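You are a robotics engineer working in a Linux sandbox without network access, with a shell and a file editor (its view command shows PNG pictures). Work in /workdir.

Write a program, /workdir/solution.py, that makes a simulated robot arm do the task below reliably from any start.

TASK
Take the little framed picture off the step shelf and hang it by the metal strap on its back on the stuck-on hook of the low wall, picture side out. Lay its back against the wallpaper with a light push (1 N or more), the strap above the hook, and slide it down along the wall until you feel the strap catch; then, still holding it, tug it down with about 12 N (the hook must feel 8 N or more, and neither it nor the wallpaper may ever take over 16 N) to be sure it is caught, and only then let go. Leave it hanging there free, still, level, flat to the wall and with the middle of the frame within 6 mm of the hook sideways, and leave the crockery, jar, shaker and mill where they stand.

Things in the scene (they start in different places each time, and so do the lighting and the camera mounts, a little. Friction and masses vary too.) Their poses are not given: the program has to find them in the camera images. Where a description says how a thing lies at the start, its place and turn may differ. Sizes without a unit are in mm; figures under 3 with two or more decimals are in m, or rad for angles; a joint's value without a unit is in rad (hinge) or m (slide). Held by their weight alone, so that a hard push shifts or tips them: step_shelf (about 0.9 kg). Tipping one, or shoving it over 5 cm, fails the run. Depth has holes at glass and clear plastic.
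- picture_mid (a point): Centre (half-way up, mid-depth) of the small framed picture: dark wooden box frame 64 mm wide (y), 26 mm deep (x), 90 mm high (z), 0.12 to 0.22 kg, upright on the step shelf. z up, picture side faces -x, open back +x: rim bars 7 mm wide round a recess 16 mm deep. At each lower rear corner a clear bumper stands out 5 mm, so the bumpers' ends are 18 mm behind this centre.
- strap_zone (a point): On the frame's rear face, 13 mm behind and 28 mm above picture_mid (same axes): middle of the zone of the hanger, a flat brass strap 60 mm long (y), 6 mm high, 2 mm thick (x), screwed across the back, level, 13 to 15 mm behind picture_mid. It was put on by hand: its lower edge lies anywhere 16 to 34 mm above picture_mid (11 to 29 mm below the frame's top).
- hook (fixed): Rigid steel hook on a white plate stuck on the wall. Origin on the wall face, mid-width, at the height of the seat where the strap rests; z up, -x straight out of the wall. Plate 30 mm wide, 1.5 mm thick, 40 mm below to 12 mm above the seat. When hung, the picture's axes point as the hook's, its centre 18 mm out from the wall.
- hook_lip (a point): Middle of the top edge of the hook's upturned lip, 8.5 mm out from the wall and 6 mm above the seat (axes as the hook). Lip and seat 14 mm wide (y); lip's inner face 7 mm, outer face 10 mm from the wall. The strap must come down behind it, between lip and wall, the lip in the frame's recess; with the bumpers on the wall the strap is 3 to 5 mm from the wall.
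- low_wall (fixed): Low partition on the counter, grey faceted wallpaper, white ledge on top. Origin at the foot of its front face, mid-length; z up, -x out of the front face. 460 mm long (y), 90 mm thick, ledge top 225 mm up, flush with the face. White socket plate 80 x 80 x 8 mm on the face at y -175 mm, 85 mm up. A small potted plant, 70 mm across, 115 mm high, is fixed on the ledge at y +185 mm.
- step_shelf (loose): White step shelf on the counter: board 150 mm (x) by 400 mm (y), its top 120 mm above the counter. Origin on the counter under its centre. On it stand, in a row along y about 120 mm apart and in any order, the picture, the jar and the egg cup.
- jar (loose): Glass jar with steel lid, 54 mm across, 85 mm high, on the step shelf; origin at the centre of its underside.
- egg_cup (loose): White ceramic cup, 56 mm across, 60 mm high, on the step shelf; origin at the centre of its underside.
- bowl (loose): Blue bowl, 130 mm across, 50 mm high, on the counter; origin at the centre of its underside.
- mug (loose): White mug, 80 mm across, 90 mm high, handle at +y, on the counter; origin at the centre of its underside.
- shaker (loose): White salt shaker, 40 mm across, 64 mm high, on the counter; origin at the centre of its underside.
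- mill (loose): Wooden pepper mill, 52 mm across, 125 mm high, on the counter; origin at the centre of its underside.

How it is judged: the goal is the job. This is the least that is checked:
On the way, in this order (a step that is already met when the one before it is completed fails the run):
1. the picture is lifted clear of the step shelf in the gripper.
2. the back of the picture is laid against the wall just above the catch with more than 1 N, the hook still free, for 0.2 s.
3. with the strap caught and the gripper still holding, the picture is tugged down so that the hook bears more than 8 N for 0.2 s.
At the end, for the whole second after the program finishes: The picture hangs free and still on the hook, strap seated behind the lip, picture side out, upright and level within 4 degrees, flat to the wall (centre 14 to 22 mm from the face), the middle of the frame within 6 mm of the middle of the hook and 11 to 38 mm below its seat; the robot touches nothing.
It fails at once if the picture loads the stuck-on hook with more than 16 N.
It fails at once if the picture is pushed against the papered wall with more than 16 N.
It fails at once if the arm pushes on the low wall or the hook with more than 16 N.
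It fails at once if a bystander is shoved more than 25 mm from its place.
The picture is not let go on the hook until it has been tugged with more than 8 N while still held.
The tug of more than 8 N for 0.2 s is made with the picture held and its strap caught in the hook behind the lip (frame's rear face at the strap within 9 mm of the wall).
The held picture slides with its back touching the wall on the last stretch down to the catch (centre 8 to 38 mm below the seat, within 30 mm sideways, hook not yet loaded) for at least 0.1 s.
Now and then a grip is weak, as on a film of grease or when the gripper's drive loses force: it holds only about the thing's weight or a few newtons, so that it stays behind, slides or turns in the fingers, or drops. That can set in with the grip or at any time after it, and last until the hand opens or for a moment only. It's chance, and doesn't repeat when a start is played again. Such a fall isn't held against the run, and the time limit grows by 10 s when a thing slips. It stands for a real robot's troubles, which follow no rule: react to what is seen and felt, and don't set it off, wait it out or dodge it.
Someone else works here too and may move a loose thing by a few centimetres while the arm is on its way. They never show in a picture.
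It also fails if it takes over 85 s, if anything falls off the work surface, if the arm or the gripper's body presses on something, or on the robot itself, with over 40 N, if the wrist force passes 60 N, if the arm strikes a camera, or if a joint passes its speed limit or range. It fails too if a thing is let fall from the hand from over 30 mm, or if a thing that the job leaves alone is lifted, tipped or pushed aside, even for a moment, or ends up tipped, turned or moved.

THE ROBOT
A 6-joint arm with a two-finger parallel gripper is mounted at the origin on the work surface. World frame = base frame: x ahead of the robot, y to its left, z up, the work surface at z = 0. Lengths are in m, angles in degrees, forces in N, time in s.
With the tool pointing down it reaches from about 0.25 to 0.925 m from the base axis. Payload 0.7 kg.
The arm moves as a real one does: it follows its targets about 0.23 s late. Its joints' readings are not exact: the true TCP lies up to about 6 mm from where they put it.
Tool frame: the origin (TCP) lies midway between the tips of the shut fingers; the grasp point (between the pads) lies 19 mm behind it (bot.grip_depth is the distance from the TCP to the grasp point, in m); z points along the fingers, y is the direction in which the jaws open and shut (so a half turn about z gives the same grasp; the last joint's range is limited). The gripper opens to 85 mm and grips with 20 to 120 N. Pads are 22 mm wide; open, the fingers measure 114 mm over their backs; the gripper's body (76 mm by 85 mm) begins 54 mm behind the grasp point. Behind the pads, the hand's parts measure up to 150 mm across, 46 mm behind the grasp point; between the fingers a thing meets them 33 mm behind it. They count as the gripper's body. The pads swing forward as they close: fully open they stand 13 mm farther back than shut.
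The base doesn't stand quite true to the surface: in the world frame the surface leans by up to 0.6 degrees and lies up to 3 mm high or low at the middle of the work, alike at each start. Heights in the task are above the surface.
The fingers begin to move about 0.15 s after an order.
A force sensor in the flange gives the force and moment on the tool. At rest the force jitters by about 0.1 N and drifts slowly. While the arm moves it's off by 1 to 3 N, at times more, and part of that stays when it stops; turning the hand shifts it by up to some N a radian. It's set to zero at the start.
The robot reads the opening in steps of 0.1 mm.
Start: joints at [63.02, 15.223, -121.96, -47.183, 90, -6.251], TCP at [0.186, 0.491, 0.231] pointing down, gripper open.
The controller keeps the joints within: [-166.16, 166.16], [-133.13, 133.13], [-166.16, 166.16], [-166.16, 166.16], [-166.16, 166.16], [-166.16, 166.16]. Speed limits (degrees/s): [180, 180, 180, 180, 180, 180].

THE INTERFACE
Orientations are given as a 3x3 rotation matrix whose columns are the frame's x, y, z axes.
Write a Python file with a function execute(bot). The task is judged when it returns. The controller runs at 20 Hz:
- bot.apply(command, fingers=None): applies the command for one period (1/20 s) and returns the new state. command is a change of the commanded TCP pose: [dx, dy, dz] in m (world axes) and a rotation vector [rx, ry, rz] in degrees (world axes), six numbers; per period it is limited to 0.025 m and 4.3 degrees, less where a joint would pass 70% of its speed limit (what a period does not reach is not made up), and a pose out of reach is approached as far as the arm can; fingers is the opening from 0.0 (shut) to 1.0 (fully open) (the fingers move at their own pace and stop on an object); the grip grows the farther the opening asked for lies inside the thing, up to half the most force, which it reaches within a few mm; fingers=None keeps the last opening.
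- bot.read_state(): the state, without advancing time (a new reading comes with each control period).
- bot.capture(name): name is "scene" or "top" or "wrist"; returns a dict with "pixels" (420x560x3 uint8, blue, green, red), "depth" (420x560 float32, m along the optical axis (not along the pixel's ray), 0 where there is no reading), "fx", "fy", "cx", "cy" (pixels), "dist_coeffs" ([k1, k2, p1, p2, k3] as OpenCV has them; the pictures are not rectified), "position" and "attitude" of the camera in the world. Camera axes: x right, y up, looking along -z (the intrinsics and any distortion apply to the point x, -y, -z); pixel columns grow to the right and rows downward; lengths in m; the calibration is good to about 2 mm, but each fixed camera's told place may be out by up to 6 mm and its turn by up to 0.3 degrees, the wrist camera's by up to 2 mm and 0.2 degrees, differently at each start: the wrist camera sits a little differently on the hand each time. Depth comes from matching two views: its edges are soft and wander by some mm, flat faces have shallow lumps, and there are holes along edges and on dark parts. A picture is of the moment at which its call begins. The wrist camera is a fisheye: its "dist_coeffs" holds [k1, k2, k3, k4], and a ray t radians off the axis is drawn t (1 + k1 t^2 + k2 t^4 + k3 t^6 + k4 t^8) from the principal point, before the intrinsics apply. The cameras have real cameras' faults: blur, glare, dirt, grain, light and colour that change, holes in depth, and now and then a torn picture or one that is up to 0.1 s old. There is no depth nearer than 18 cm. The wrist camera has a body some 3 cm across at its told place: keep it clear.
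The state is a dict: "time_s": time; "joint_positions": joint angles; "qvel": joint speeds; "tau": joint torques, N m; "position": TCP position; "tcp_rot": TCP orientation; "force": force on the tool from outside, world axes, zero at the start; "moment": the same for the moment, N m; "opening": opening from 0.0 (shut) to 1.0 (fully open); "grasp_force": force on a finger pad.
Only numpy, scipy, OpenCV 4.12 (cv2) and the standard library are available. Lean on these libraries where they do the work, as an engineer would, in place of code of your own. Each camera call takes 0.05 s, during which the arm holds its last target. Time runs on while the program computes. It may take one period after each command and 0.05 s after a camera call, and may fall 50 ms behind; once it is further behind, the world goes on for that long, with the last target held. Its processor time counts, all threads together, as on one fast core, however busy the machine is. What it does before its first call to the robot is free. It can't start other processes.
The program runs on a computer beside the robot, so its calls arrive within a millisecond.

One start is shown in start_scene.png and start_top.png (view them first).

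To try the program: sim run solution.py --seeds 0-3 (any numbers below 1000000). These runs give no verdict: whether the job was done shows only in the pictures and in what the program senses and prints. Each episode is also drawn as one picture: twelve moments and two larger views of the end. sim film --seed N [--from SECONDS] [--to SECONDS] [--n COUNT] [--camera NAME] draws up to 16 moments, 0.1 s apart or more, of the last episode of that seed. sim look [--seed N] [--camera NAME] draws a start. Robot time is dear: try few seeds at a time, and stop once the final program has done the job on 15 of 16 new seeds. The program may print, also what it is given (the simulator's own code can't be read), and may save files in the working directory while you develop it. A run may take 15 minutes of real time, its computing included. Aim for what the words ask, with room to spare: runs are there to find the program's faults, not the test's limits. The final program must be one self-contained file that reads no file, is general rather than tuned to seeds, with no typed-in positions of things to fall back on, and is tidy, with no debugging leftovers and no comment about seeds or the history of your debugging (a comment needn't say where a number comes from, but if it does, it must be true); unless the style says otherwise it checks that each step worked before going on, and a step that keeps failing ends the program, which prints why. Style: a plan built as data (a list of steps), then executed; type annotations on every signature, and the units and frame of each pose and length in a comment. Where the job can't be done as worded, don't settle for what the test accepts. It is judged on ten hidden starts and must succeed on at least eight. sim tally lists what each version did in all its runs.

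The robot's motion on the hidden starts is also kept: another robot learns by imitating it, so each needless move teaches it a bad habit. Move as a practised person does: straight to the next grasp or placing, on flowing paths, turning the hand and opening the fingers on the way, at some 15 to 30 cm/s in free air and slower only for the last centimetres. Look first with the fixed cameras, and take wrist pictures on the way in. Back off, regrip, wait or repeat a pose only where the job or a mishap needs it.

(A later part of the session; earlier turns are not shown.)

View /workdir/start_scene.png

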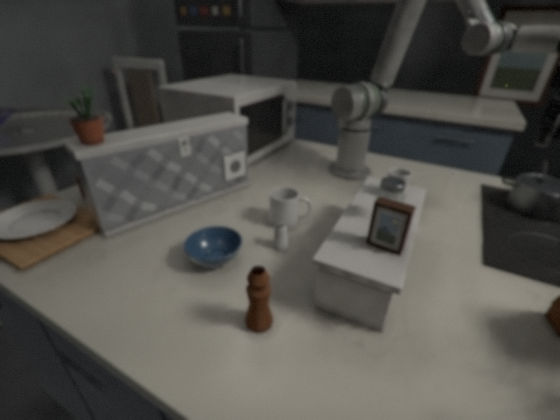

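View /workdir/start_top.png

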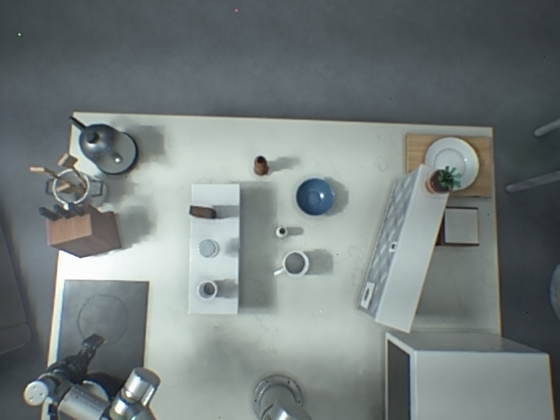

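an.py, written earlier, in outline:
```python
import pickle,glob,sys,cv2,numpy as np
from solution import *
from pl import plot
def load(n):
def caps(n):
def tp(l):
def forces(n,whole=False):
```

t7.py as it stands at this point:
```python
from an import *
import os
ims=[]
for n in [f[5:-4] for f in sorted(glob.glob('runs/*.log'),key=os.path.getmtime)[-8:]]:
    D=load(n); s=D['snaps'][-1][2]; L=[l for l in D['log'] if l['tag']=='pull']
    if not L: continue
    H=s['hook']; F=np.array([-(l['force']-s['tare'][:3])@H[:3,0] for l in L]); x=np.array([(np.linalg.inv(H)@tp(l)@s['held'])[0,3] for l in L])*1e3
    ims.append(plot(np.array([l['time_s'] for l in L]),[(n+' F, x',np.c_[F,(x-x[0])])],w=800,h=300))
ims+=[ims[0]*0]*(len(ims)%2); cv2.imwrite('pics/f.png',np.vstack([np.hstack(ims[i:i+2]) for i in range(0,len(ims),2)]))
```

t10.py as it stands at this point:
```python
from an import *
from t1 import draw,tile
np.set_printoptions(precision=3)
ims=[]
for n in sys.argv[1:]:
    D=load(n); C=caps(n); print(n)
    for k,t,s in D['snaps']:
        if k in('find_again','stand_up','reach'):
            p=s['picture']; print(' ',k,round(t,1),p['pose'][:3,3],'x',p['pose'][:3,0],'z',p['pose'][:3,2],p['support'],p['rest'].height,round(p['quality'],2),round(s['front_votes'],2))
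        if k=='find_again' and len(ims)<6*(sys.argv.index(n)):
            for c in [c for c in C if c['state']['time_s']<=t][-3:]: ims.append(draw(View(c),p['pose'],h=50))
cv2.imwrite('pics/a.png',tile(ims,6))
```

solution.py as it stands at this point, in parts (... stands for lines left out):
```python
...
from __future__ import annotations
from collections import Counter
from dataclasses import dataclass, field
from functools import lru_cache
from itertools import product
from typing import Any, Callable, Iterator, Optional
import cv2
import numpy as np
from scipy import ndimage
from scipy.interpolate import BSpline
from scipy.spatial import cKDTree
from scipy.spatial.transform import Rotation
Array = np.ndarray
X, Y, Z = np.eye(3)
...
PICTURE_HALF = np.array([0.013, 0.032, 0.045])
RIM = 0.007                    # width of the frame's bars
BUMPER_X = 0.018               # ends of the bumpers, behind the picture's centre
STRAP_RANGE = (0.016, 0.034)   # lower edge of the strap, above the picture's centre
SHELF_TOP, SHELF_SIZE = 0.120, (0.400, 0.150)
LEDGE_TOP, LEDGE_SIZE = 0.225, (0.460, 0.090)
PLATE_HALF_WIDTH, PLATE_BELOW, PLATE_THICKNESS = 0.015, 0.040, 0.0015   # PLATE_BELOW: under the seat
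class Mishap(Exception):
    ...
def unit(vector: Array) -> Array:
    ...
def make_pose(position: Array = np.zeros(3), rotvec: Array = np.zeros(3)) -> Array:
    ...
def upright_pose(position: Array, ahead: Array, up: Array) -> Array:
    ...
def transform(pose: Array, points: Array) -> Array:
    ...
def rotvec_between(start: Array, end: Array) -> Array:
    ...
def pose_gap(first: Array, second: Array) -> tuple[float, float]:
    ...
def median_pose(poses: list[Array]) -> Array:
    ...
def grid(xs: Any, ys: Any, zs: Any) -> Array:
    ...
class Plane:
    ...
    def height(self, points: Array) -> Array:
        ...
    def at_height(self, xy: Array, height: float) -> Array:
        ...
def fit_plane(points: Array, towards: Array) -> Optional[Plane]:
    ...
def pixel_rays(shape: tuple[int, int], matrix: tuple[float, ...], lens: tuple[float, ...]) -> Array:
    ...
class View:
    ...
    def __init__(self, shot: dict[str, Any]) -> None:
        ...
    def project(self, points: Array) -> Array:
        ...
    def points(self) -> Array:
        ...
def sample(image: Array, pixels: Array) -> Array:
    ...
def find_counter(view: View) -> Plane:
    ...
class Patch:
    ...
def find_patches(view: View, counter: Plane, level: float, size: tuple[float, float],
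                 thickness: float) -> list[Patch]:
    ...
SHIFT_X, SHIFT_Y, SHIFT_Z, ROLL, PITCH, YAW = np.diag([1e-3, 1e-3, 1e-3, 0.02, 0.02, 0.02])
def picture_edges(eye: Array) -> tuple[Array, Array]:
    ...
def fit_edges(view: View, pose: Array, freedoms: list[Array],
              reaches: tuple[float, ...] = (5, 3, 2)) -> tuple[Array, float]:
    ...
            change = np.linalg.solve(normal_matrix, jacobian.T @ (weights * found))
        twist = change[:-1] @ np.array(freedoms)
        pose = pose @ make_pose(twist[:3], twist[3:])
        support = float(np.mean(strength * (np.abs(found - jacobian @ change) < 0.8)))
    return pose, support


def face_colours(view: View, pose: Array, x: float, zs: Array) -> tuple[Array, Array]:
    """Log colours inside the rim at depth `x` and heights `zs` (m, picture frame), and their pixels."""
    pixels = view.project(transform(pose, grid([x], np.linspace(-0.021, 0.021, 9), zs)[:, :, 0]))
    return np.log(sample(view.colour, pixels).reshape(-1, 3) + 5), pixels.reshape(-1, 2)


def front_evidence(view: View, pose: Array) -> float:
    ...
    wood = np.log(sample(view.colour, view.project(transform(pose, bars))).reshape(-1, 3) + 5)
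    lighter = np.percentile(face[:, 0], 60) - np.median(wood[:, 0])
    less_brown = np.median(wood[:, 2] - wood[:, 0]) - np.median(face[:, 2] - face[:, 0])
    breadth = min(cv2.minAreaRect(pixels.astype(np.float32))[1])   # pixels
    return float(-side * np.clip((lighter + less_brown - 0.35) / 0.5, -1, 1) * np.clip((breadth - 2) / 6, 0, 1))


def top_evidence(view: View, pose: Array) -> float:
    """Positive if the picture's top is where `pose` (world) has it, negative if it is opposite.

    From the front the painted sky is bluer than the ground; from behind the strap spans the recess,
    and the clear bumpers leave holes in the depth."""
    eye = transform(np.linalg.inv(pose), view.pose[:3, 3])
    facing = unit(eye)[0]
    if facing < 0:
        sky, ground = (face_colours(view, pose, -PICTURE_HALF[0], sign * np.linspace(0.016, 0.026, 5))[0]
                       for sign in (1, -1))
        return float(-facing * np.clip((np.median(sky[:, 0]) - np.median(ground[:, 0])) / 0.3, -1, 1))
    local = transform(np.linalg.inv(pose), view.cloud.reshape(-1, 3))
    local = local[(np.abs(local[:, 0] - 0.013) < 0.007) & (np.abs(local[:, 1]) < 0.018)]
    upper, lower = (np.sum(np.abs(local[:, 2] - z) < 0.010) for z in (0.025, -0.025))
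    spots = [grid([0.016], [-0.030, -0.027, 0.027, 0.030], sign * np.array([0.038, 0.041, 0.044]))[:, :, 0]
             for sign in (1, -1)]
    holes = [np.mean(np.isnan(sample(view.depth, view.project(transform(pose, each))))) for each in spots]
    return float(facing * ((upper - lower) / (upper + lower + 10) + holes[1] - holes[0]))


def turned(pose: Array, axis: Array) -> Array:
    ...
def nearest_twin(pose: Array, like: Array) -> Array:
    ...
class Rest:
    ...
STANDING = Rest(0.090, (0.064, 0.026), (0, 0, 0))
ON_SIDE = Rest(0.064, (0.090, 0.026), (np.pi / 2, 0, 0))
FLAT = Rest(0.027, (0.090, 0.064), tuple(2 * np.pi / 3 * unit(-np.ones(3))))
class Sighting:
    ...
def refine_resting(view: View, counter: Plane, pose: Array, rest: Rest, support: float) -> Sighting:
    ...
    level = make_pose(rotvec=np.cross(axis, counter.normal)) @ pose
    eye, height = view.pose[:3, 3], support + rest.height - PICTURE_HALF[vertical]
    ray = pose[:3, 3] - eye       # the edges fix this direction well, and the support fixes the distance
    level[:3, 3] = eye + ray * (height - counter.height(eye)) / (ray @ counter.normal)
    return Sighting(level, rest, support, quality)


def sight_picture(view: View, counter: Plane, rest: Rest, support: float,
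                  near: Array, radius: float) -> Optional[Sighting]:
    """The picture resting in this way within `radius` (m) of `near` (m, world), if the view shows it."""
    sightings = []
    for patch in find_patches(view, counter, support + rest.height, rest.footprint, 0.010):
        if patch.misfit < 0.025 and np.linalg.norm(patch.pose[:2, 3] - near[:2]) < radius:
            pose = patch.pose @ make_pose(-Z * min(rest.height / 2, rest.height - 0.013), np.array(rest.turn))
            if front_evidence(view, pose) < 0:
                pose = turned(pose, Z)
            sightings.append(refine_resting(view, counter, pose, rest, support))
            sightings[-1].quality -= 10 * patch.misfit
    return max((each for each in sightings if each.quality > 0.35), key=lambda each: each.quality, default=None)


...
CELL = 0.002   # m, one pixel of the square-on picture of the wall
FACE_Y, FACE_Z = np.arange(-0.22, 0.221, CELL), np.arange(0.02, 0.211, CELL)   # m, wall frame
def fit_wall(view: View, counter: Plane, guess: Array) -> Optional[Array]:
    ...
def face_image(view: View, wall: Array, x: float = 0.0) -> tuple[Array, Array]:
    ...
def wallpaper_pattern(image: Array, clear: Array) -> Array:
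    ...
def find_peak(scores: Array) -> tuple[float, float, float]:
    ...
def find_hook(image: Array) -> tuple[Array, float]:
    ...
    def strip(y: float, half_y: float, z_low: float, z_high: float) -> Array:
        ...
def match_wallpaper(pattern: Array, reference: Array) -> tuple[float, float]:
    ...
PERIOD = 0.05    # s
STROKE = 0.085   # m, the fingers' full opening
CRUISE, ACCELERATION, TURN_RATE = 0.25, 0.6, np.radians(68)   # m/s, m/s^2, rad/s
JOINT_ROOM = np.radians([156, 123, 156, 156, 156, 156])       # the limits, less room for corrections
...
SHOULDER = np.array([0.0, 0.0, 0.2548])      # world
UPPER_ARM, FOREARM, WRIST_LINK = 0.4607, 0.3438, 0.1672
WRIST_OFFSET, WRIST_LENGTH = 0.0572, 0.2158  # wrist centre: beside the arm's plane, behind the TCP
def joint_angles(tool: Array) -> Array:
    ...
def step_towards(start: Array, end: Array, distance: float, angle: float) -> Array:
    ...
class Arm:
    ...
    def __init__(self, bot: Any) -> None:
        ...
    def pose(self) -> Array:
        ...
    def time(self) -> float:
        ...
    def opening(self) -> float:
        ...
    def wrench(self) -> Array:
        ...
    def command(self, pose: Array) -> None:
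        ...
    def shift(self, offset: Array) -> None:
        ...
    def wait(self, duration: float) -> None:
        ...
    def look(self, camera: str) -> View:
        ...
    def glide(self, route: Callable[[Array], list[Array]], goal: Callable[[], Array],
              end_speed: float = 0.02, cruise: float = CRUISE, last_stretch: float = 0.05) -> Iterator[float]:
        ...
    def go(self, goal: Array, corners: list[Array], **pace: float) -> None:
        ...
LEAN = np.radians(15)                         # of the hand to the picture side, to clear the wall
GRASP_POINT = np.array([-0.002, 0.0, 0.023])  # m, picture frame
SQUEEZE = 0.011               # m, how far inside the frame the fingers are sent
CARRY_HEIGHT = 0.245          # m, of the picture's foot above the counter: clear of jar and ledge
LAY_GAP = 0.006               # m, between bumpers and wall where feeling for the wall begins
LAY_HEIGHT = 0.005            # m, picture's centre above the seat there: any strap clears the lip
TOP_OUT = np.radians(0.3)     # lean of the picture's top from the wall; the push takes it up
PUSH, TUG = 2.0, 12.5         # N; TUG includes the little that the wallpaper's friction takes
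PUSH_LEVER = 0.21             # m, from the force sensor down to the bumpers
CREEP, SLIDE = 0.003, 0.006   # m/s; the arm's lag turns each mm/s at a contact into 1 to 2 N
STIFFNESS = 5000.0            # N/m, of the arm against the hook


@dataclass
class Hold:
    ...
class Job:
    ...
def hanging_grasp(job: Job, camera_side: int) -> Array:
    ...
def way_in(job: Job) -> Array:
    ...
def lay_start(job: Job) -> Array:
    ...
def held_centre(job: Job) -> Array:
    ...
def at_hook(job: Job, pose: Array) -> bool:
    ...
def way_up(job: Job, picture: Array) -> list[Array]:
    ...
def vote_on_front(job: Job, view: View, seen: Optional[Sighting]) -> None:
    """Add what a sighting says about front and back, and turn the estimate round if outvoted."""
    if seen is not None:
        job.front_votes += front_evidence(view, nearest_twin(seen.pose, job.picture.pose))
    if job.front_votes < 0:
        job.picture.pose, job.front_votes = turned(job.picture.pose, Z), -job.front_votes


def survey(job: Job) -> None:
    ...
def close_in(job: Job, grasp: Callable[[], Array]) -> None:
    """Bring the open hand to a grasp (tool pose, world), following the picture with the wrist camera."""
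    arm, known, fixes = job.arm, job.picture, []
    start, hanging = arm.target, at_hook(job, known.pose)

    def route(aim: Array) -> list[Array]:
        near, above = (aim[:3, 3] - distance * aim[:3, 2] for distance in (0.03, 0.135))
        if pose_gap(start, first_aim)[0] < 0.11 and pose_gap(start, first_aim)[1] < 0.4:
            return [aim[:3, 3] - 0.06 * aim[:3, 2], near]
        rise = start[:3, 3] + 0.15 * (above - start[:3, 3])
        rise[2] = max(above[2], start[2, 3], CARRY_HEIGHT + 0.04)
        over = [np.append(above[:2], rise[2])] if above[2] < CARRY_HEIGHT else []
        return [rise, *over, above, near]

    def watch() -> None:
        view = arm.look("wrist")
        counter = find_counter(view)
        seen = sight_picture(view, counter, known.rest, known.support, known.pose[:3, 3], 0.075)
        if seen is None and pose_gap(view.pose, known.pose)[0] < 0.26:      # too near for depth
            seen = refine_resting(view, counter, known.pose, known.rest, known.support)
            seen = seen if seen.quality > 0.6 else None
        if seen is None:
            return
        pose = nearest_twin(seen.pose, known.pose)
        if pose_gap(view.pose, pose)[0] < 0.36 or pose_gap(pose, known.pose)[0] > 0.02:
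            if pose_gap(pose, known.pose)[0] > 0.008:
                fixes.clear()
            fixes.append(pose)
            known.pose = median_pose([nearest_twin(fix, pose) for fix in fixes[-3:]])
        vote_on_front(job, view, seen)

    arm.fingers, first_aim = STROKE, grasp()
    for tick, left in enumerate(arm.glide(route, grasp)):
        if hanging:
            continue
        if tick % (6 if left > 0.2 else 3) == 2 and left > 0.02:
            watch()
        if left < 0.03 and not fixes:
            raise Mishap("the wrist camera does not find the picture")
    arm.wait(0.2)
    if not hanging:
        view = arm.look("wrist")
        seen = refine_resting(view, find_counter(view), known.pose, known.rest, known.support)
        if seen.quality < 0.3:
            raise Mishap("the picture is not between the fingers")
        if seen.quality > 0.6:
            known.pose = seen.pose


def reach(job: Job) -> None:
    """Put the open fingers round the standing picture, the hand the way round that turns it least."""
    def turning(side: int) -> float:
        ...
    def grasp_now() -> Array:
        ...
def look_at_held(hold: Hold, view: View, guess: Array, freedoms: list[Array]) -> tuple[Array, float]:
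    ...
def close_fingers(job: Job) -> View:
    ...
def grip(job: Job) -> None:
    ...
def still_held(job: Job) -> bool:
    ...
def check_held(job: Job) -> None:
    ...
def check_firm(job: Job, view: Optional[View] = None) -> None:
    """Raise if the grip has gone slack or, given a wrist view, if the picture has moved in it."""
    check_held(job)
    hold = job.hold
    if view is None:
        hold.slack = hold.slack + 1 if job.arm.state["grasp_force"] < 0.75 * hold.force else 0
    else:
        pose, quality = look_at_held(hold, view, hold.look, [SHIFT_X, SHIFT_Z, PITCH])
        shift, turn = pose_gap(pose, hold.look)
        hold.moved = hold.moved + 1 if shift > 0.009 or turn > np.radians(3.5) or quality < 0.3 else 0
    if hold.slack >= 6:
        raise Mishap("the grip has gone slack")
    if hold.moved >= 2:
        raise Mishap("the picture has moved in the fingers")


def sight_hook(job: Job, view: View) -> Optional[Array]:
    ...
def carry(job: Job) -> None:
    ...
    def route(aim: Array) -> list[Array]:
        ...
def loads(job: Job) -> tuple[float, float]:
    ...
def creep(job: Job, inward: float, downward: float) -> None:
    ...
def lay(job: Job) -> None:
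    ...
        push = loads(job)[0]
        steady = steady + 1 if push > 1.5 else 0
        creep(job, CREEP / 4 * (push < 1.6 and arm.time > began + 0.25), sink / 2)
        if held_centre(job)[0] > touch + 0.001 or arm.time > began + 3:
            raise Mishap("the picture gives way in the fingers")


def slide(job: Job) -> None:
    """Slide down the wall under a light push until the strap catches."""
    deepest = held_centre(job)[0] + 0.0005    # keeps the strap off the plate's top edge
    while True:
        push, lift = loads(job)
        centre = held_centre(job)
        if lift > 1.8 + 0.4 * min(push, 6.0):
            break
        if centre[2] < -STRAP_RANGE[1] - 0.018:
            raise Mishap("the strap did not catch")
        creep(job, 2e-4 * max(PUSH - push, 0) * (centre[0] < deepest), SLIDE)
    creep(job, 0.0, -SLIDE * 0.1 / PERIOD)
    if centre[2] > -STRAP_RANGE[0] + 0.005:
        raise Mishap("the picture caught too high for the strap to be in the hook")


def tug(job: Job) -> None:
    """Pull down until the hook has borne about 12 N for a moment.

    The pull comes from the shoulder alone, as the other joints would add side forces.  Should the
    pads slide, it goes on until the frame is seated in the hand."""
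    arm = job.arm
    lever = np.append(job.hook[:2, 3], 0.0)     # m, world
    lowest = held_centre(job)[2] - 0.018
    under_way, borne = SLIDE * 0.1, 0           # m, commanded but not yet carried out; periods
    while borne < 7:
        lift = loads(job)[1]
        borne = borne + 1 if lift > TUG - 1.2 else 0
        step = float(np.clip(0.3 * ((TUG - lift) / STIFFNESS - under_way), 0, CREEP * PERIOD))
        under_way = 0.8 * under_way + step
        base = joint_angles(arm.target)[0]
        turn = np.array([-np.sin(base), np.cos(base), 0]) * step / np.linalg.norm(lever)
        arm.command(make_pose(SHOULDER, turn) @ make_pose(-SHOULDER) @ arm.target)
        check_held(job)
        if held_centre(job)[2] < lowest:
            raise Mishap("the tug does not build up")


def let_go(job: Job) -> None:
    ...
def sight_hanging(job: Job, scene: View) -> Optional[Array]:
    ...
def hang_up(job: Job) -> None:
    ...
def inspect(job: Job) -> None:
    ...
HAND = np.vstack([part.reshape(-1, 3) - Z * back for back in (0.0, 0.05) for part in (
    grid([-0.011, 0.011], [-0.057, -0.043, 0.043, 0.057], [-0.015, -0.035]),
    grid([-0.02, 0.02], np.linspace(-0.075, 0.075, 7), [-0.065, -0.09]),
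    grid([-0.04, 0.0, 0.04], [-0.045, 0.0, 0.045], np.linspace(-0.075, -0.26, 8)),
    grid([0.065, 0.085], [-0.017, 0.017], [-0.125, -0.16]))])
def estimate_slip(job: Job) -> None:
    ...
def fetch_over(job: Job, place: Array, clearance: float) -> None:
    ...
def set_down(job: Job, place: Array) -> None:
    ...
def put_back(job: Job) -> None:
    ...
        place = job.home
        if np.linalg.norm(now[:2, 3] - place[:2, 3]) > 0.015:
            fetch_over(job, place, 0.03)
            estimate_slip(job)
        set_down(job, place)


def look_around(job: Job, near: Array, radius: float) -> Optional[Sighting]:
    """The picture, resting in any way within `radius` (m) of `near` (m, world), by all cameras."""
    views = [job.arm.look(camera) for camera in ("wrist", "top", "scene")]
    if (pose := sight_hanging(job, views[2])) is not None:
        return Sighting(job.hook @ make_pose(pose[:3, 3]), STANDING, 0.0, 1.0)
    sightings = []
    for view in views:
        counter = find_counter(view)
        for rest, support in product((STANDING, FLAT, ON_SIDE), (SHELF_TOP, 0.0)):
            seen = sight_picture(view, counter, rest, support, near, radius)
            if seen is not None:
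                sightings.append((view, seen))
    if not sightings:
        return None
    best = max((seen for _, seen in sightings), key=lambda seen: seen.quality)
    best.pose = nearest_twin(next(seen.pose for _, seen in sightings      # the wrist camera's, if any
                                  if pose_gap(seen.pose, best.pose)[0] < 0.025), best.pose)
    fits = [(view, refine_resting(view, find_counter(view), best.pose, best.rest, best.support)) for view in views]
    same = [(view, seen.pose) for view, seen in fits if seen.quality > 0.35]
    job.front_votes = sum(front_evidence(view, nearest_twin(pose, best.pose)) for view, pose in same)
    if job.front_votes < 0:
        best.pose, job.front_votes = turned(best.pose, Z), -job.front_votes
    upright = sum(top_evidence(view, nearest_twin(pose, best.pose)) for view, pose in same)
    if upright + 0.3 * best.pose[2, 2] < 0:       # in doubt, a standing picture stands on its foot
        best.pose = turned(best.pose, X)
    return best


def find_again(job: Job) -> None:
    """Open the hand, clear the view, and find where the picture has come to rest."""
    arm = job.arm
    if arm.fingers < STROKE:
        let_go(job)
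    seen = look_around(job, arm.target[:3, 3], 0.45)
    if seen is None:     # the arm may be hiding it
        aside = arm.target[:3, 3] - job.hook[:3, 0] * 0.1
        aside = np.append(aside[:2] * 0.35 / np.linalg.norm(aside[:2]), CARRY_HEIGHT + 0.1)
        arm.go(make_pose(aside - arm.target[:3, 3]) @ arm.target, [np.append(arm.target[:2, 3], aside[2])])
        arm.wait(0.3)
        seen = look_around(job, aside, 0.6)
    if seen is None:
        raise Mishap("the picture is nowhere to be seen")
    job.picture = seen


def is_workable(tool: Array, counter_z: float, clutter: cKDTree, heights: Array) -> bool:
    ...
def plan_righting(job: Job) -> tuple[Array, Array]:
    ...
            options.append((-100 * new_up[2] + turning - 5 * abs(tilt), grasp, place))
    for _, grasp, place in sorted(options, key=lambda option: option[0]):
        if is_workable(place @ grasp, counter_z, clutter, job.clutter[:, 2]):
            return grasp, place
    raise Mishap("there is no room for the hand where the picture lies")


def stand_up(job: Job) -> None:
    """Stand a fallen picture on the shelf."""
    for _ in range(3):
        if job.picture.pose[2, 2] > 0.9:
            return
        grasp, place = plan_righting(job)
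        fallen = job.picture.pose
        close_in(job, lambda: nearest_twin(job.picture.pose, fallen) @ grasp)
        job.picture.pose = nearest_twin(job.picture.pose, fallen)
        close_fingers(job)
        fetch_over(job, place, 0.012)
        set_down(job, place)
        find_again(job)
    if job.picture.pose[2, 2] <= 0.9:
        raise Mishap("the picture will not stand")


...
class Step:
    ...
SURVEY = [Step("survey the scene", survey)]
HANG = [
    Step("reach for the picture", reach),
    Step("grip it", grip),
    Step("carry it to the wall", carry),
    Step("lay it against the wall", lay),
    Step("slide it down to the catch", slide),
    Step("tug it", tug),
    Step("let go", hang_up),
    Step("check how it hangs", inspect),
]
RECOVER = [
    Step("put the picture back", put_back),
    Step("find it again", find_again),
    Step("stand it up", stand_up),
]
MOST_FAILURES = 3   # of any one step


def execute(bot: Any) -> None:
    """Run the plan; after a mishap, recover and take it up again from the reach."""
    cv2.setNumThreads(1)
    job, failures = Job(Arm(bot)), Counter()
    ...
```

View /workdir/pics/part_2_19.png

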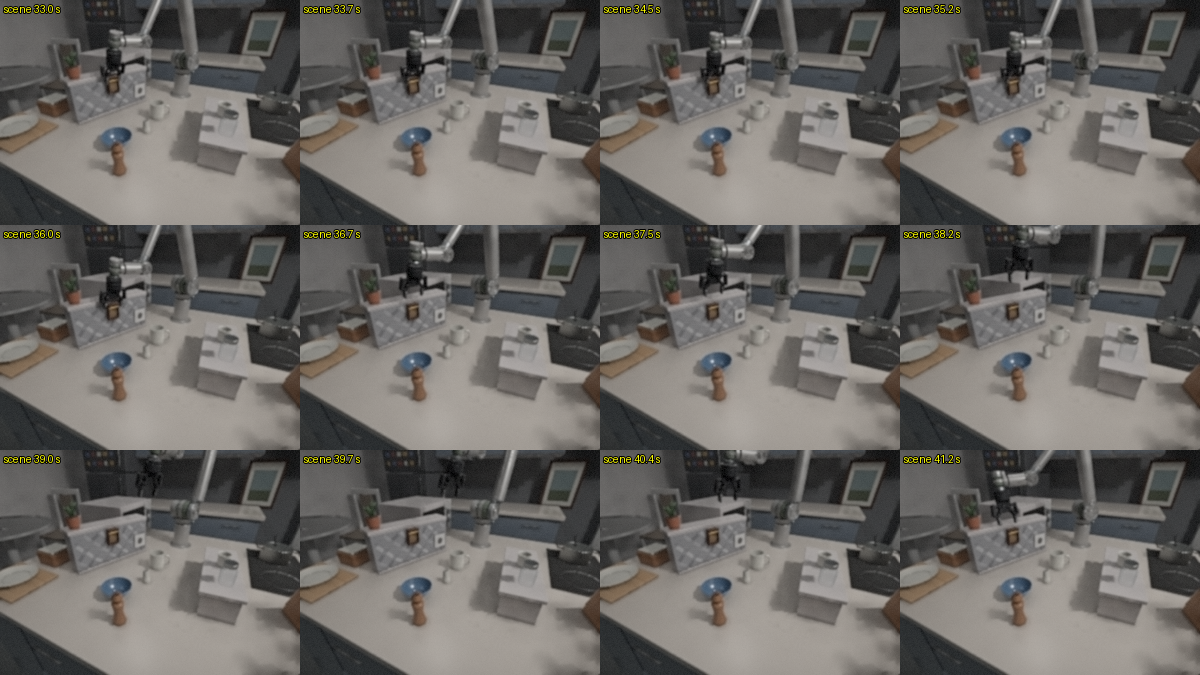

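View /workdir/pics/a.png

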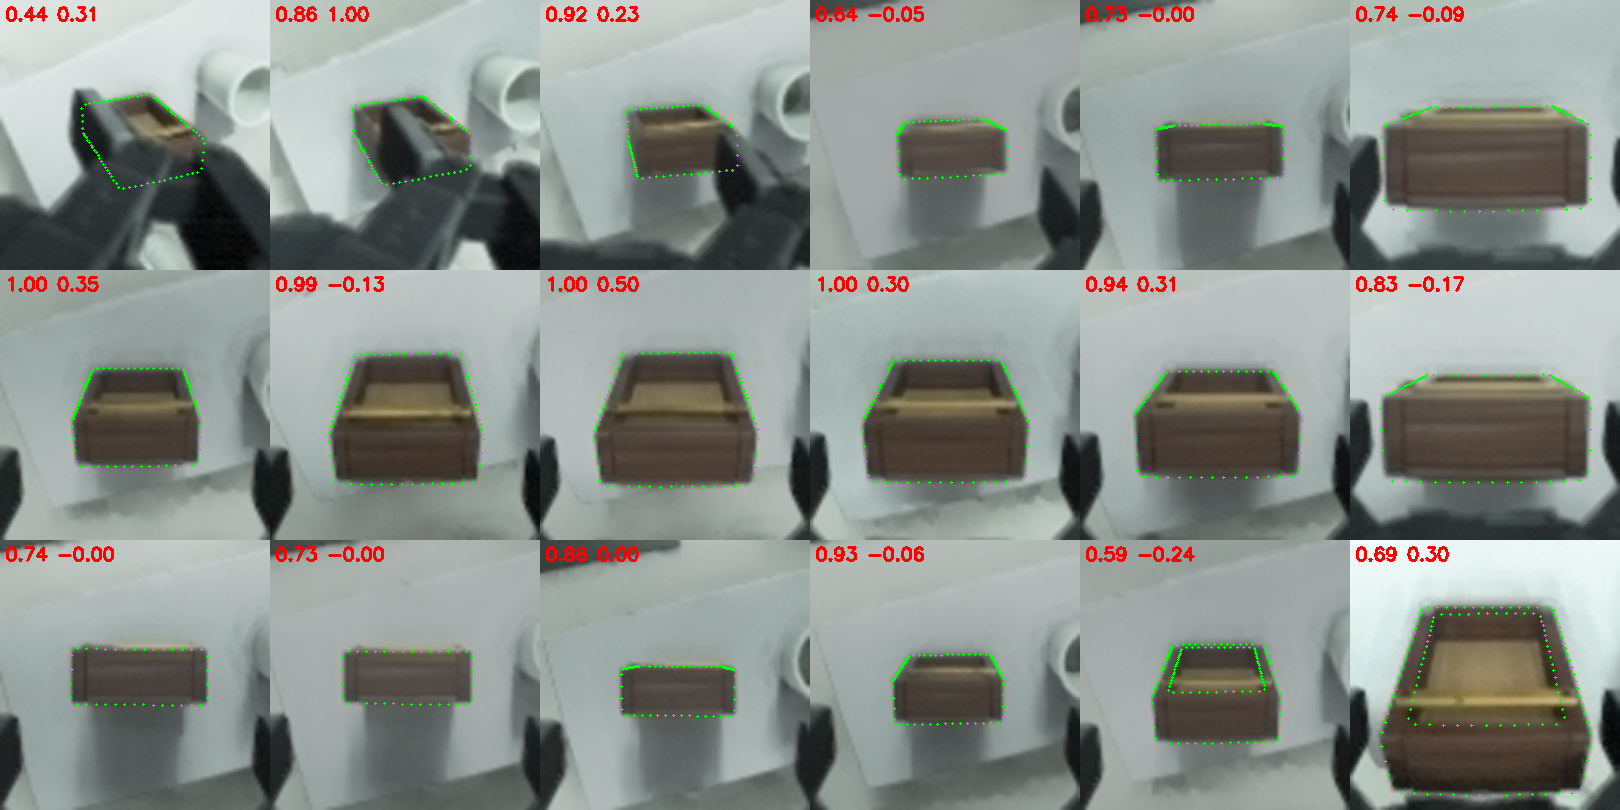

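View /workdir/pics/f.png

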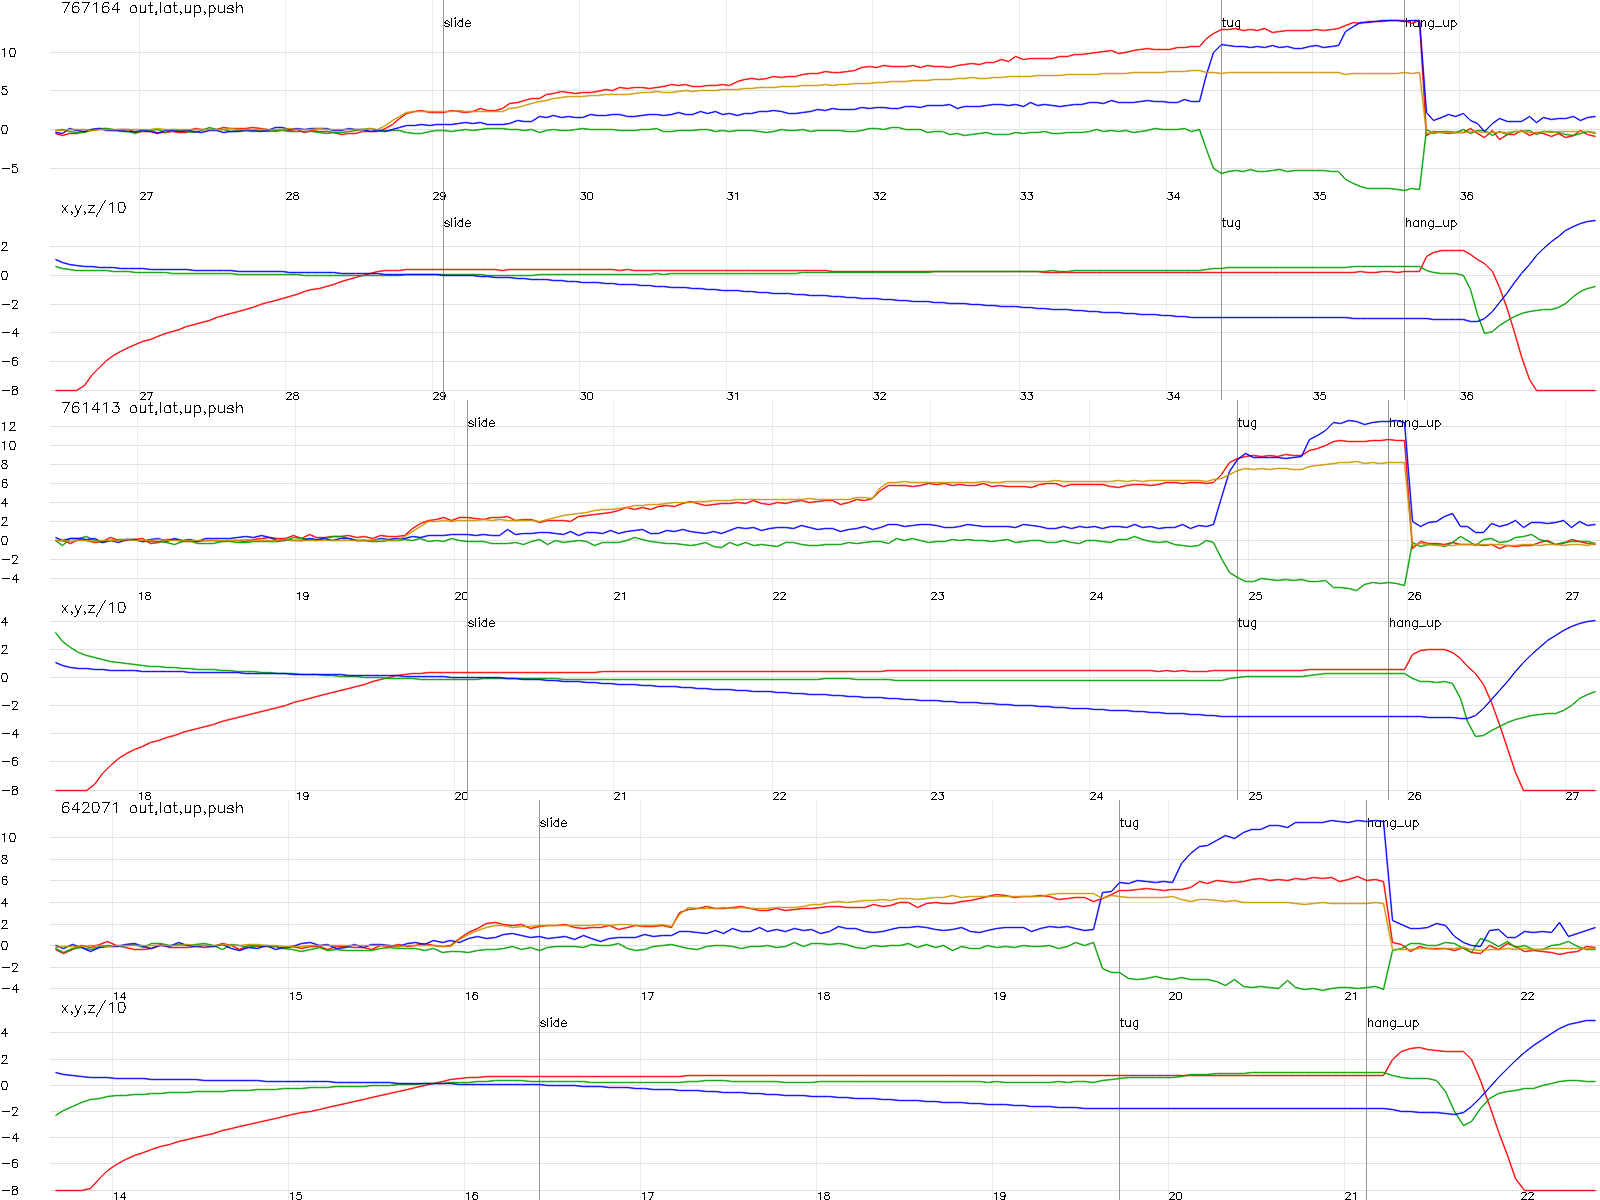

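```bash
cd /workdir; cat > t11.py <<'E'
from an import *
import os
rows=[]
for f in sorted(glob.glob('runs/*.log')):
    n=f[5:-4]; D=load(n); R=[(t,s) for k,t,s in D['snaps'] if k=='reach']; t0=0
    if not R: continue
    C=caps(n); t,s=R[0]; p=s['picture']['pose']
    for c in C:
        ts=c['state']['time_s']
        if not(ts<=t or (n.endswith('767164') and c['tag']=='reach' and ts<23)): continue
        v=View(c); cn=find_counter(v); P=p.copy(); P[:3,3]=cn.at_height(p[:3,3],.165)
        if c['name']!='wrist':
            e=sight_picture(v,cn,STANDING,.12,p[:3,3],.075)
            if e is None: continue
            P=nearest_twin(e.pose,p)
        e=max([refine_resting(v,cn,q,STANDING,.12) for q in (P,turned(P,Z))],key=lambda e:e.quality); P=nearest_twin(e.pose,p)
        eye=transform(np.linalg.inv(P),v.pose[:3,3]); side=np.sign(eye[0])
        face,px=face_colours(v,P,side*.013,np.linspace(-.034,.034,13)); br=min(cv2.minAreaRect(px.astype(np.float32))[1])
        wood=np.log(sample(v.colour,v.project(transform(P,Z*.045+np.outer(np.linspace(-.024,.024,20),Y)[None]))).reshape(-1,3)+5)
        cl=sample(v.cloud,px[None])[0]; d=np.linalg.norm(cl-P[:3,3],axis=1); vis=np.mean(d<.06); dist=np.linalg.norm(eye)
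        a=np.linspace(0,6.28,40); ring=P[:3,3]+np.c_[.06*np.cos(a),.06*np.sin(a),-.045+0*a]; wh=np.log(sample(v.colour,v.project(ring[None]))[0]+5); wh=wh[np.argsort(wh.sum(1))[-20:]]
        rows.append(dict(n=n,cam=c['name'],front=side<0,br=br,q=e.quality,vis=vis,dist=dist,face=face,wood=np.median(wood,0),white=np.median(wh,0),ev=front_evidence(v,P),gap=pose_gap(P,p)))
pickle.dump(rows,open('d/rows.pkl','wb'))
E
python3 t11.py; cat > t12.py <<'E'
import pickle,numpy as np,cv2
R=[r for r in pickle.load(open('d/rows.pkl','rb')) if r['br']>3 and r['q']>.45 and (r['vis']>.6 or (r['dist']<.24 and r['q']>.65))]
def F(r):
    f,w,h=r['face'],r['wood'],r['white']; m=np.median
    return dict(lw=np.percentile(f[:,0],60)-w[0], lh=np.percentile(f[:,0],60)-h[0], rbw=(w[2]-w[0])-m(f[:,2]-f[:,0]), rbh=(h[2]-h[0])-m(f[:,2]-f[:,0]), rgh=(h[2]-h[1])-m(f[:,2]-f[:,1]), rgw=(w[2]-w[1])-m(f[:,2]-f[:,1]))
ims=[]
for a,b in [('lw','rbw'),('lh','rbh'),('lw','rbh'),('lw','rgw'),('lh','lw'),('lw','rgh')]:
    im=np.full((500,550,3),255,np.uint8); P=np.array([[F(r)[a],F(r)[b]] for r in R]); lo,hi=P.min(0),P.max(0); g=lambda p:(int(20+(p[0]-lo[0])/(hi[0]-lo[0])*510),int(480-(p[1]-lo[1])/(hi[1]-lo[1])*460))
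    for x in np.arange(-3,3,.5): cv2.line(im,g((x,-9)),g((x,9)),(220,)*3); cv2.putText(im,f'{x:.1f}',(g((x,0))[0],495),0,.4,(0,0,0))
    for y in np.arange(-2,2,.2): cv2.line(im,g((-9,y)),g((9,y)),(220,)*3); cv2.putText(im,f'{y:.1f}',(0,g((0,y))[1]),0,.4,(0,0,0))
    for r,p in zip(R,P): cv2.circle(im,g(p),2 if r['br']<7 else 4,(255,0,0) if r['front'] else (0,0,255),1 if r['cam']=='wrist' else -1)
    ims.append(cv2.putText(im,a+' / '+b,(200,15),0,.6,(0,0,0)))
cv2.imwrite('pics/a.png',np.vstack([np.hstack(ims[:3]),np.hstack(ims[3:])])); print(len(R))
E
python3 t12.py
```

View /workdir/pics/a.png

```text
211
```

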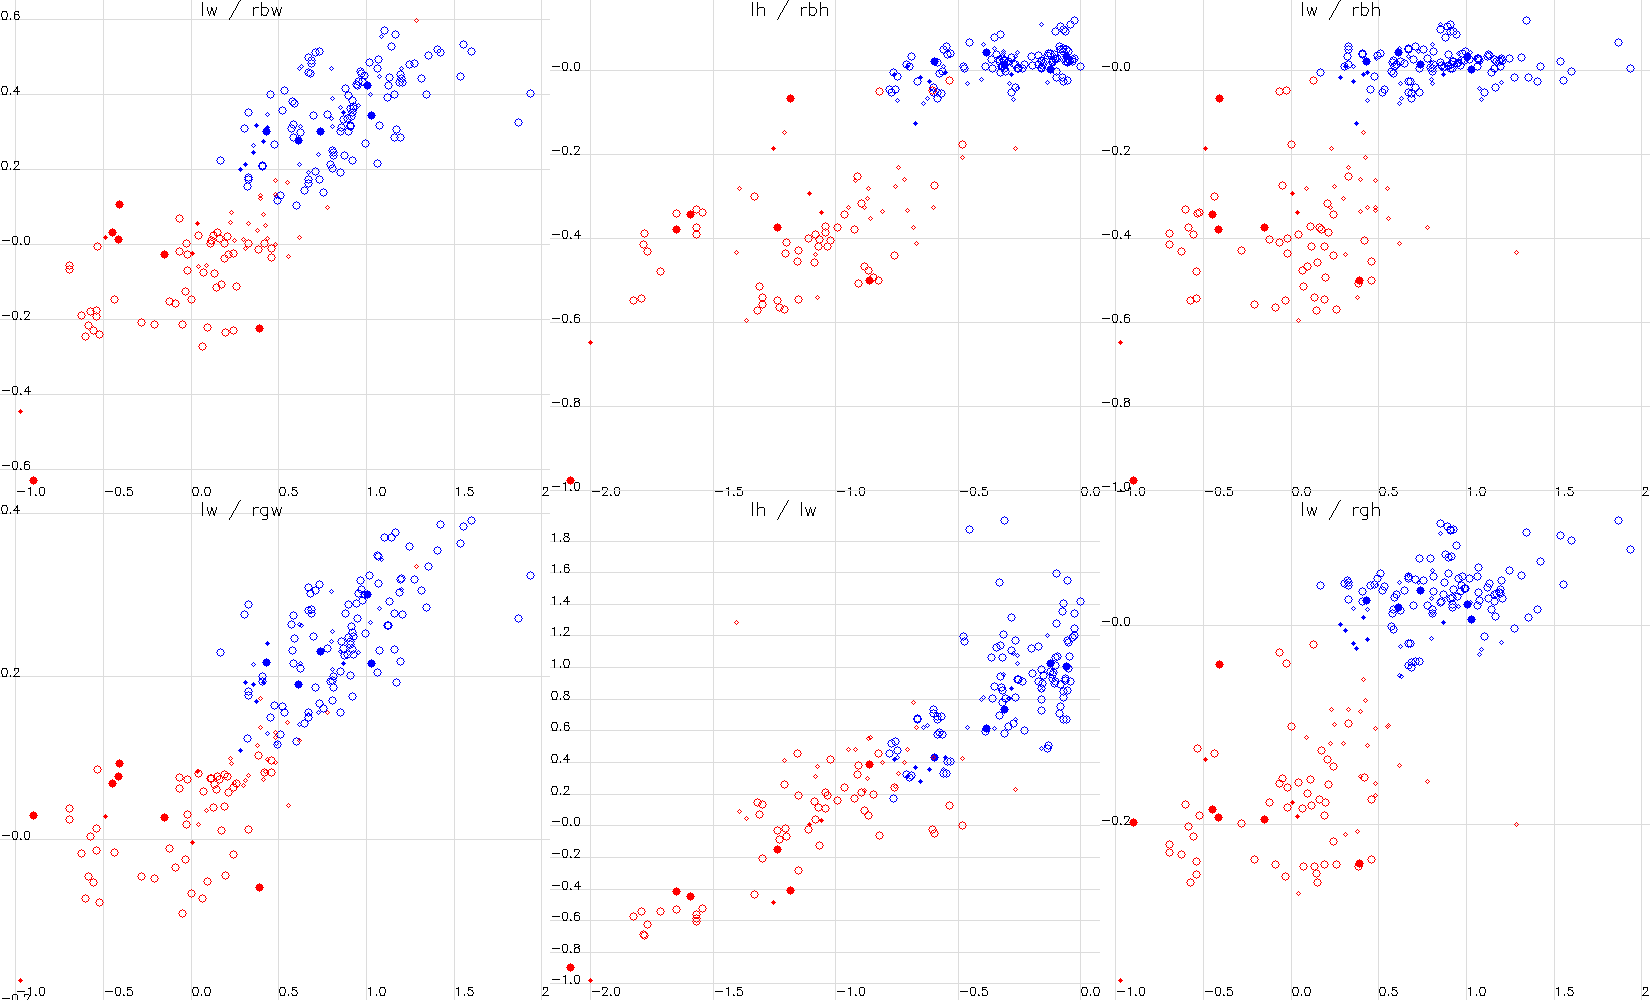

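```bash
cd /workdir; python3 - <<'E'
s=open('p1.py').read()
a=s.index('def face_colours'); b=s.index('def top_evidence')
s=s[:a]+'''def log_colours(view: View, points: Array) -> Array:
    """Rows of log blue, green and red at world points (m)."""
    return np.log(sample(view.colour, view.project(points.reshape(1, -1, 3)))[0] + 5)


def face_points(pose: Array, side: float, zs: Array) -> Array:
    """World points (m) inside the rim of the back (`side` 1) or front (-1), at picture heights `zs` (m)."""
    return transform(pose, grid([side * PICTURE_HALF[0]], np.linspace(-0.021, 0.021, 9), zs).reshape(-1, 3))


def front_evidence(view: View, pose: Array) -> float:
    """From 1 if the picture side is where `pose` (world) has it to -1 if it is opposite.

    The picture side is as neutral in colour as the white surroundings; the back is brown or dark."""
    eye = transform(np.linalg.inv(pose), view.pose[:3, 3])
    side = np.sign(eye[0])
    points = face_points(pose, side, np.linspace(-0.034, 0.034, 13))
    pixels = view.project(points[None]).astype(np.float32)
    unhidden = np.mean(np.linalg.norm(sample(view.cloud, pixels)[0] - pose[:3, 3], axis=1) < 0.06)
    if unhidden < 0.6 and np.linalg.norm(eye) > 0.24:     # nearer than that there is no depth to tell
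        return 0.0
    angles = np.linspace(0, 2 * np.pi, 40)
    around = log_colours(view, pose[:3, 3] + 0.06 * np.column_stack([np.cos(angles), np.sin(angles), np.full(40, -0.7)]))
    white = np.median(around[np.argsort(around.sum(axis=1))[20:]], axis=0)
    face = log_colours(view, points) - white
    brown = np.median(face[:, 2] - face[:, 0])
    dark = max(-np.percentile(face[:, 0], 60) - 0.7, 0.0)
    breadth = min(cv2.minAreaRect(pixels[0])[1])          # pixels
    return float(-side * np.clip((0.13 - brown - 0.4 * dark) / 0.1, -1, 1) * np.clip((breadth - 2) / 6, 0, 1))


'''+s[b:]
s=s.replace('''(face_colours(view, pose, -PICTURE_HALF[0], sign * np.linspace(0.016, 0.026, 5))[0]
''','''(log_colours(view, face_points(pose, -1, sign * np.linspace(0.016, 0.026, 5)))
''')
s=s.replace('''def sight_picture(''','''def refine_either_way(view: View, counter: Plane, known: Sighting) -> Sighting:
    """Like refine_resting, without trusting which side of the known pose is the front."""
    seen = max((refine_resting(view, counter, pose, known.rest, known.support)
                for pose in (known.pose, turned(known.pose, Z))), key=lambda each: each.quality)
    seen.pose = nearest_twin(seen.pose, known.pose)
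    return seen


def sight_picture(''')
open('p1.py','w').write(s)

s=open('p4.py').read()
a=s.index('    def watch()'); b=s.index('    arm.fingers, first_aim')
s=s[:a]+'''    def watch() -> None:
        view = arm.look("wrist")
        counter, distance = find_counter(view), pose_gap(view.pose, known.pose)[0]
        seen = sight_picture(view, counter, known.rest, known.support, known.pose[:3, 3], 0.075)
        if seen is not None:
            usable = distance < 0.36 or pose_gap(seen.pose, known.pose)[0] > 0.02
        else:
            seen = refine_either_way(view, counter, known)
            usable = distance < 0.26 and seen.quality > 0.6      # too near for depth
        if usable:
            pose = nearest_twin(seen.pose, known.pose)
            if pose_gap(pose, known.pose)[0] > 0.008:
                fixes.clear()
            fixes.append(pose)
            known.pose = median_pose([nearest_twin(fix, pose) for fix in fixes[-3:]])
        vote_on_front(job, view, seen)

'''+s[b:]
s=s.replace('''        if seen.quality > 0.6:
            known.pose = seen.pose
''','''        if seen.quality > 0.6:
            known.pose = seen.pose
        vote_on_front(job, view, seen)
        if pose_gap(grasp(), arm.target)[0] > 0.008 or pose_gap(grasp(), arm.target)[1] > 0.2:
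            raise Mishap("the hand is not where the picture needs it")
''').replace('''        seen = refine_resting(view, find_counter(view), known.pose, known.rest, known.support)
        if seen.quality < 0.3''','''        seen = refine_either_way(view, find_counter(view), known)
        if seen.quality < 0.3''')
s=s.replace("    if seen is not None:\n        job.front_votes +=","    if seen is not None and seen.quality > 0.4:\n        job.front_votes +=")
s=s.replace("hold.slack >= 6","hold.slack >= 5")
# slide / tug
a=s.index('def slide('); b=s.index('        under_way = 0.8')
s=s[:a]+'''def slide(job: Job) -> None:
    """Slide down the wall under a light push until the strap catches."""
    eased = 0.0     # m, how far the push has been adjusted; kept small, as the strap's slot is narrow
    while True:
        push, lift = loads(job)
        height = held_centre(job)[2]
        if lift > 1.8 + 0.4 * min(push, 6.0):
            break
        if height < -STRAP_RANGE[1] - 0.018:
            raise Mishap("the strap did not catch")
        step = np.clip(eased + 2e-4 * (PUSH - push) * PERIOD, -0.0004, 0.0004) - eased
        eased += step
        creep(job, step / PERIOD, SLIDE)
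    creep(job, 0.0, -SLIDE)
    if height > -STRAP_RANGE[0] + 0.005:
        raise Mishap("the picture caught too high for the strap to be in the hook")


def tug(job: Job) -> None:
    """Pull down until the hook has borne nearly the whole of TUG for a moment.

    The pull comes from the shoulder alone, as the other joints would add side forces.  Should the
    pads slide, it goes on until the frame is seated in the hand."""
    arm = job.arm
    lever = np.linalg.norm(job.hook[:2, 3])     # m
    lowest = held_centre(job)[2] - 0.018
    under_way, borne = SLIDE * 0.12, 0          # m, commanded but not yet carried out; periods
    while borne < 8:
        push, lift = loads(job)
        missing = TUG + WALL_FRICTION * min(push, 8.0) - lift
        borne = borne + 1 if missing < 1.5 else 0
        step = float(np.clip(0.3 * (missing / STIFFNESS - under_way), 0, CREEP * PERIOD)) * (missing > 0.8)
'''+s[b:]
s=s.replace("step / np.linalg.norm(lever)","step / lever")
s=s.replace("PUSH, TUG = 2.0, 12.5         # N; TUG includes the little that the wallpaper's friction takes","PUSH, TUG = 2.5, 11.5         # N, on the wall and on the hook\nWALL_FRICTION = 0.25          # share of the push that the wallpaper takes off the tug")
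# recovery
s=s.replace('''            if seen is not None:
                sightings.append((view, seen))''','''            if seen is not None and (support == 0.0 or over_shelf(job, seen.pose)):
                sightings.append(seen)''')
a=s.index('    best = max((seen for _, seen'); b=s.index('    job.front_votes = sum(')
s=s[:a]+'''    best = max(sightings, key=lambda seen: seen.quality)
    best = next(seen for seen in sightings if seen.rest == best.rest      # the wrist camera's, if any
                and pose_gap(seen.pose, best.pose)[0] < 0.025)
    best.pose = nearest_twin(best.pose, job.home)
    if pose_gap(best.pose, job.home)[0] < 0.04 and pose_gap(best.pose, job.home)[1] < 0.5:
        return best      # it stands as it stood before
    fits = [(view, refine_either_way(view, find_counter(view), best)) for view in views]
    same = [(view, seen.pose) for view, seen in fits if seen.quality > 0.35]
'''+s[b:]
s=s.replace('''def look_around(''','''def over_shelf(job: Job, pose: Array) -> bool:
    """Whether a pose (world) lies above the shelf's board."""
    across, along = np.abs((np.linalg.inv(job.shelf) @ pose)[:2, 3])
    return bool(along < SHELF_SIZE[0] / 2 and across < SHELF_SIZE[1] / 2)


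def look_around(''')
s=s.replace('''    if arm.fingers < STROKE:
        let_go(job)
    seen = look''','''    if still_held(job) or pose_gap(arm.target, job.picture.pose)[0] < 0.06:
        let_go(job)
    else:
        arm.fingers, job.hold = STROKE, None
        arm.wait(0.3)
    seen = look''')
a=s.index('def stand_up'); b=s.index('        grasp, place = plan_righting')
s=s[:a]+'''def stand_up(job: Job) -> None:
    """Stand a fallen picture on the shelf, in two goes if it has to be."""
    goes = 0
    while job.picture.pose[2, 2] < 0.9 or not (job.picture.support or at_hook(job, job.picture.pose)):
        if (goes := goes + 1) > 3:
            raise Mishap("the picture will not stand")
'''+s[b:]
s=s.replace('''        find_again(job)
    if job.picture.pose[2, 2] <= 0.9:
        raise Mishap("the picture will not stand")
''','''        find_again(job)
''').replace("MOST_FAILURES = 3","MOST_FAILURES = 5")
s=s.replace("        job.picture.pose = nearest_twin(job.picture.pose, fallen)\n        close_fingers","        job.picture.pose = nearest_twin(job.picture.pose, fallen)\n        close_fingers")
open('p4.py','w').write(s)
E
cat p1.py p2.py p3.py p4.py > solution.py
sed -i 's/face,px=face_colours(v,P,side\*.013,np.linspace(-.034,.034,13))/fp=face_points(P,side,np.linspace(-.034,.034,13)); face=log_colours(v,fp); px=v.project(fp)/' t11.py; python3 t11.py; python3 - <<'E'
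import pickle,numpy as np,collections
R=[r for r in pickle.load(open('/workdir/d/rows.pkl','rb')) if r['q']>.4]
d=collections.defaultdict(list)
for r in R: d[r['n']].append(r['cam'][0]+'%.1f'%r['ev'])
for n,v in d.items(): print(n,' '.join(v))
E
```

```text
22539_428242 t0.3 s1.0 w0.0 w0.0 w1.0 w1.0 w0.5 w0.6 w0.6 w0.3 w-0.1 w-0.0 w0.0 w0.8
22539_682247 t0.0 s0.0 w1.0 w1.0 w1.0 w1.0 w1.0 w1.0 w1.0 w1.0 w1.0 w1.0 w1.0
22542_610140 t0.3 s0.4 w0.0 w0.4 w-0.0 w-0.0 w0.0 w0.1
22543_541406 t0.0 s1.0 w1.0 w1.0 w1.0 w1.0 w1.0 w1.0 w0.7 w0.2 w0.0 w0.0 w0.7
22678_545355 t0.1 s1.0 w0.0 w0.0 w0.0 w0.3 w0.8 w1.0 w1.0 w1.0 w1.0
22678_814095 t0.4 s1.0 w1.0 w1.0 w1.0 w1.0 w1.0 w1.0 w0.7 w0.1 w-0.0 w-0.0 w0.7
22679_417154 t0.0 s1.0 w0.0 w0.0 w0.2 w0.5 w1.0 w1.0 w1.0 w1.0 w1.0 w1.0
22682_453119 t0.0 s0.6 w0.9 w0.9 w1.0 w1.0 w1.0 w1.0 w0.9 w0.5 w0.2 w0.0 w0.0 w0.6
22721_806166 t0.6 s0.0 w1.0 w1.0 w1.0 w1.0 w0.7 w0.1 w0.0 w0.6
22723_741327 t-0.0 s0.2 w0.5 w1.0 w1.0 w1.0 w1.0 w1.0 w0.3 w-0.0 w0.7 w1.0 w1.0 w1.0
22724_541238 t0.0 s0.0 w1.0 w0.0 w0.0 w0.0 w1.0 w1.0 w1.0 w1.0 w1.0
22727_507163 s0.0 w1.0 w1.0 w1.0 w1.0 w0.0 w0.9 w0.5 w0.0 w0.0 w0.5
23005_511284 t0.0 s1.0 w1.0 w1.0 w1.0 w1.0 w0.8 w0.6 w0.8 w0.4 w-0.0 w-0.0 w0.5
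23006_748241 t0.0 s1.0 w1.0 w1.0 w1.0 w1.0 w1.0 w0.0 w0.0 w1.0 w1.0 w1.0
23007_621330 t0.7 s0.0 w0.5 w0.5 w0.6 w0.7 w1.0 w1.0 w1.0 w1.0 w1.0 w1.0
23007_788213 t0.3 s0.0 w1.0 w1.0 w1.0 w1.0 w1.0 w1.0 w1.0 w1.0 w1.0 w1.0
23127_511284 t0.0 s1.0 w1.0 w1.0 w1.0 w0.9 w0.9 w0.6 w0.3 w-0.0 w0.0 w0.6
23131_532030 t0.0 w0.0 w0.0 w0.0 w0.0 w0.0 w0.0 w0.5 w1.0 w1.0 w1.0 w1.0
23136_816363 t-0.0 s1.0 w1.0 w1.0 w1.0 w1.0 w0.0 w0.5 w0.0 w0.0 w0.0 w0.6
23150_748241 t0.0 s1.0 w1.0 w1.0 w1.0 w1.0 w1.0 w0.0 w0.2 w1.0 w1.0 w1.0
23291_642071 t-0.0 w1.0 w-0.7 w-1.0 w-0.3 w1.0 w0.0 w0.1 w1.0 w1.0 w1.0
23303_761413 t0.0 s1.0 w0.0 w0.0 w0.1 w0.0 w0.4 w1.0 w1.0 w1.0
23316_754407 t0.0 w1.0 w1.0 w1.0 w1.0 w1.0 w0.9 w0.8 w0.4 w-0.0 w0.0 w0.7
23338_767164 t0.5 w0.0 w0.0 w0.0 w0.9 w0.1 w0.0 w0.5 w-0.0 w0.0 w0.0 w0.7 w1.0 w1.0 w1.0 w1.0 w1.0 w0.7 w0.0 w0.0 w0.0 w0.7 w1.0 w1.0
```

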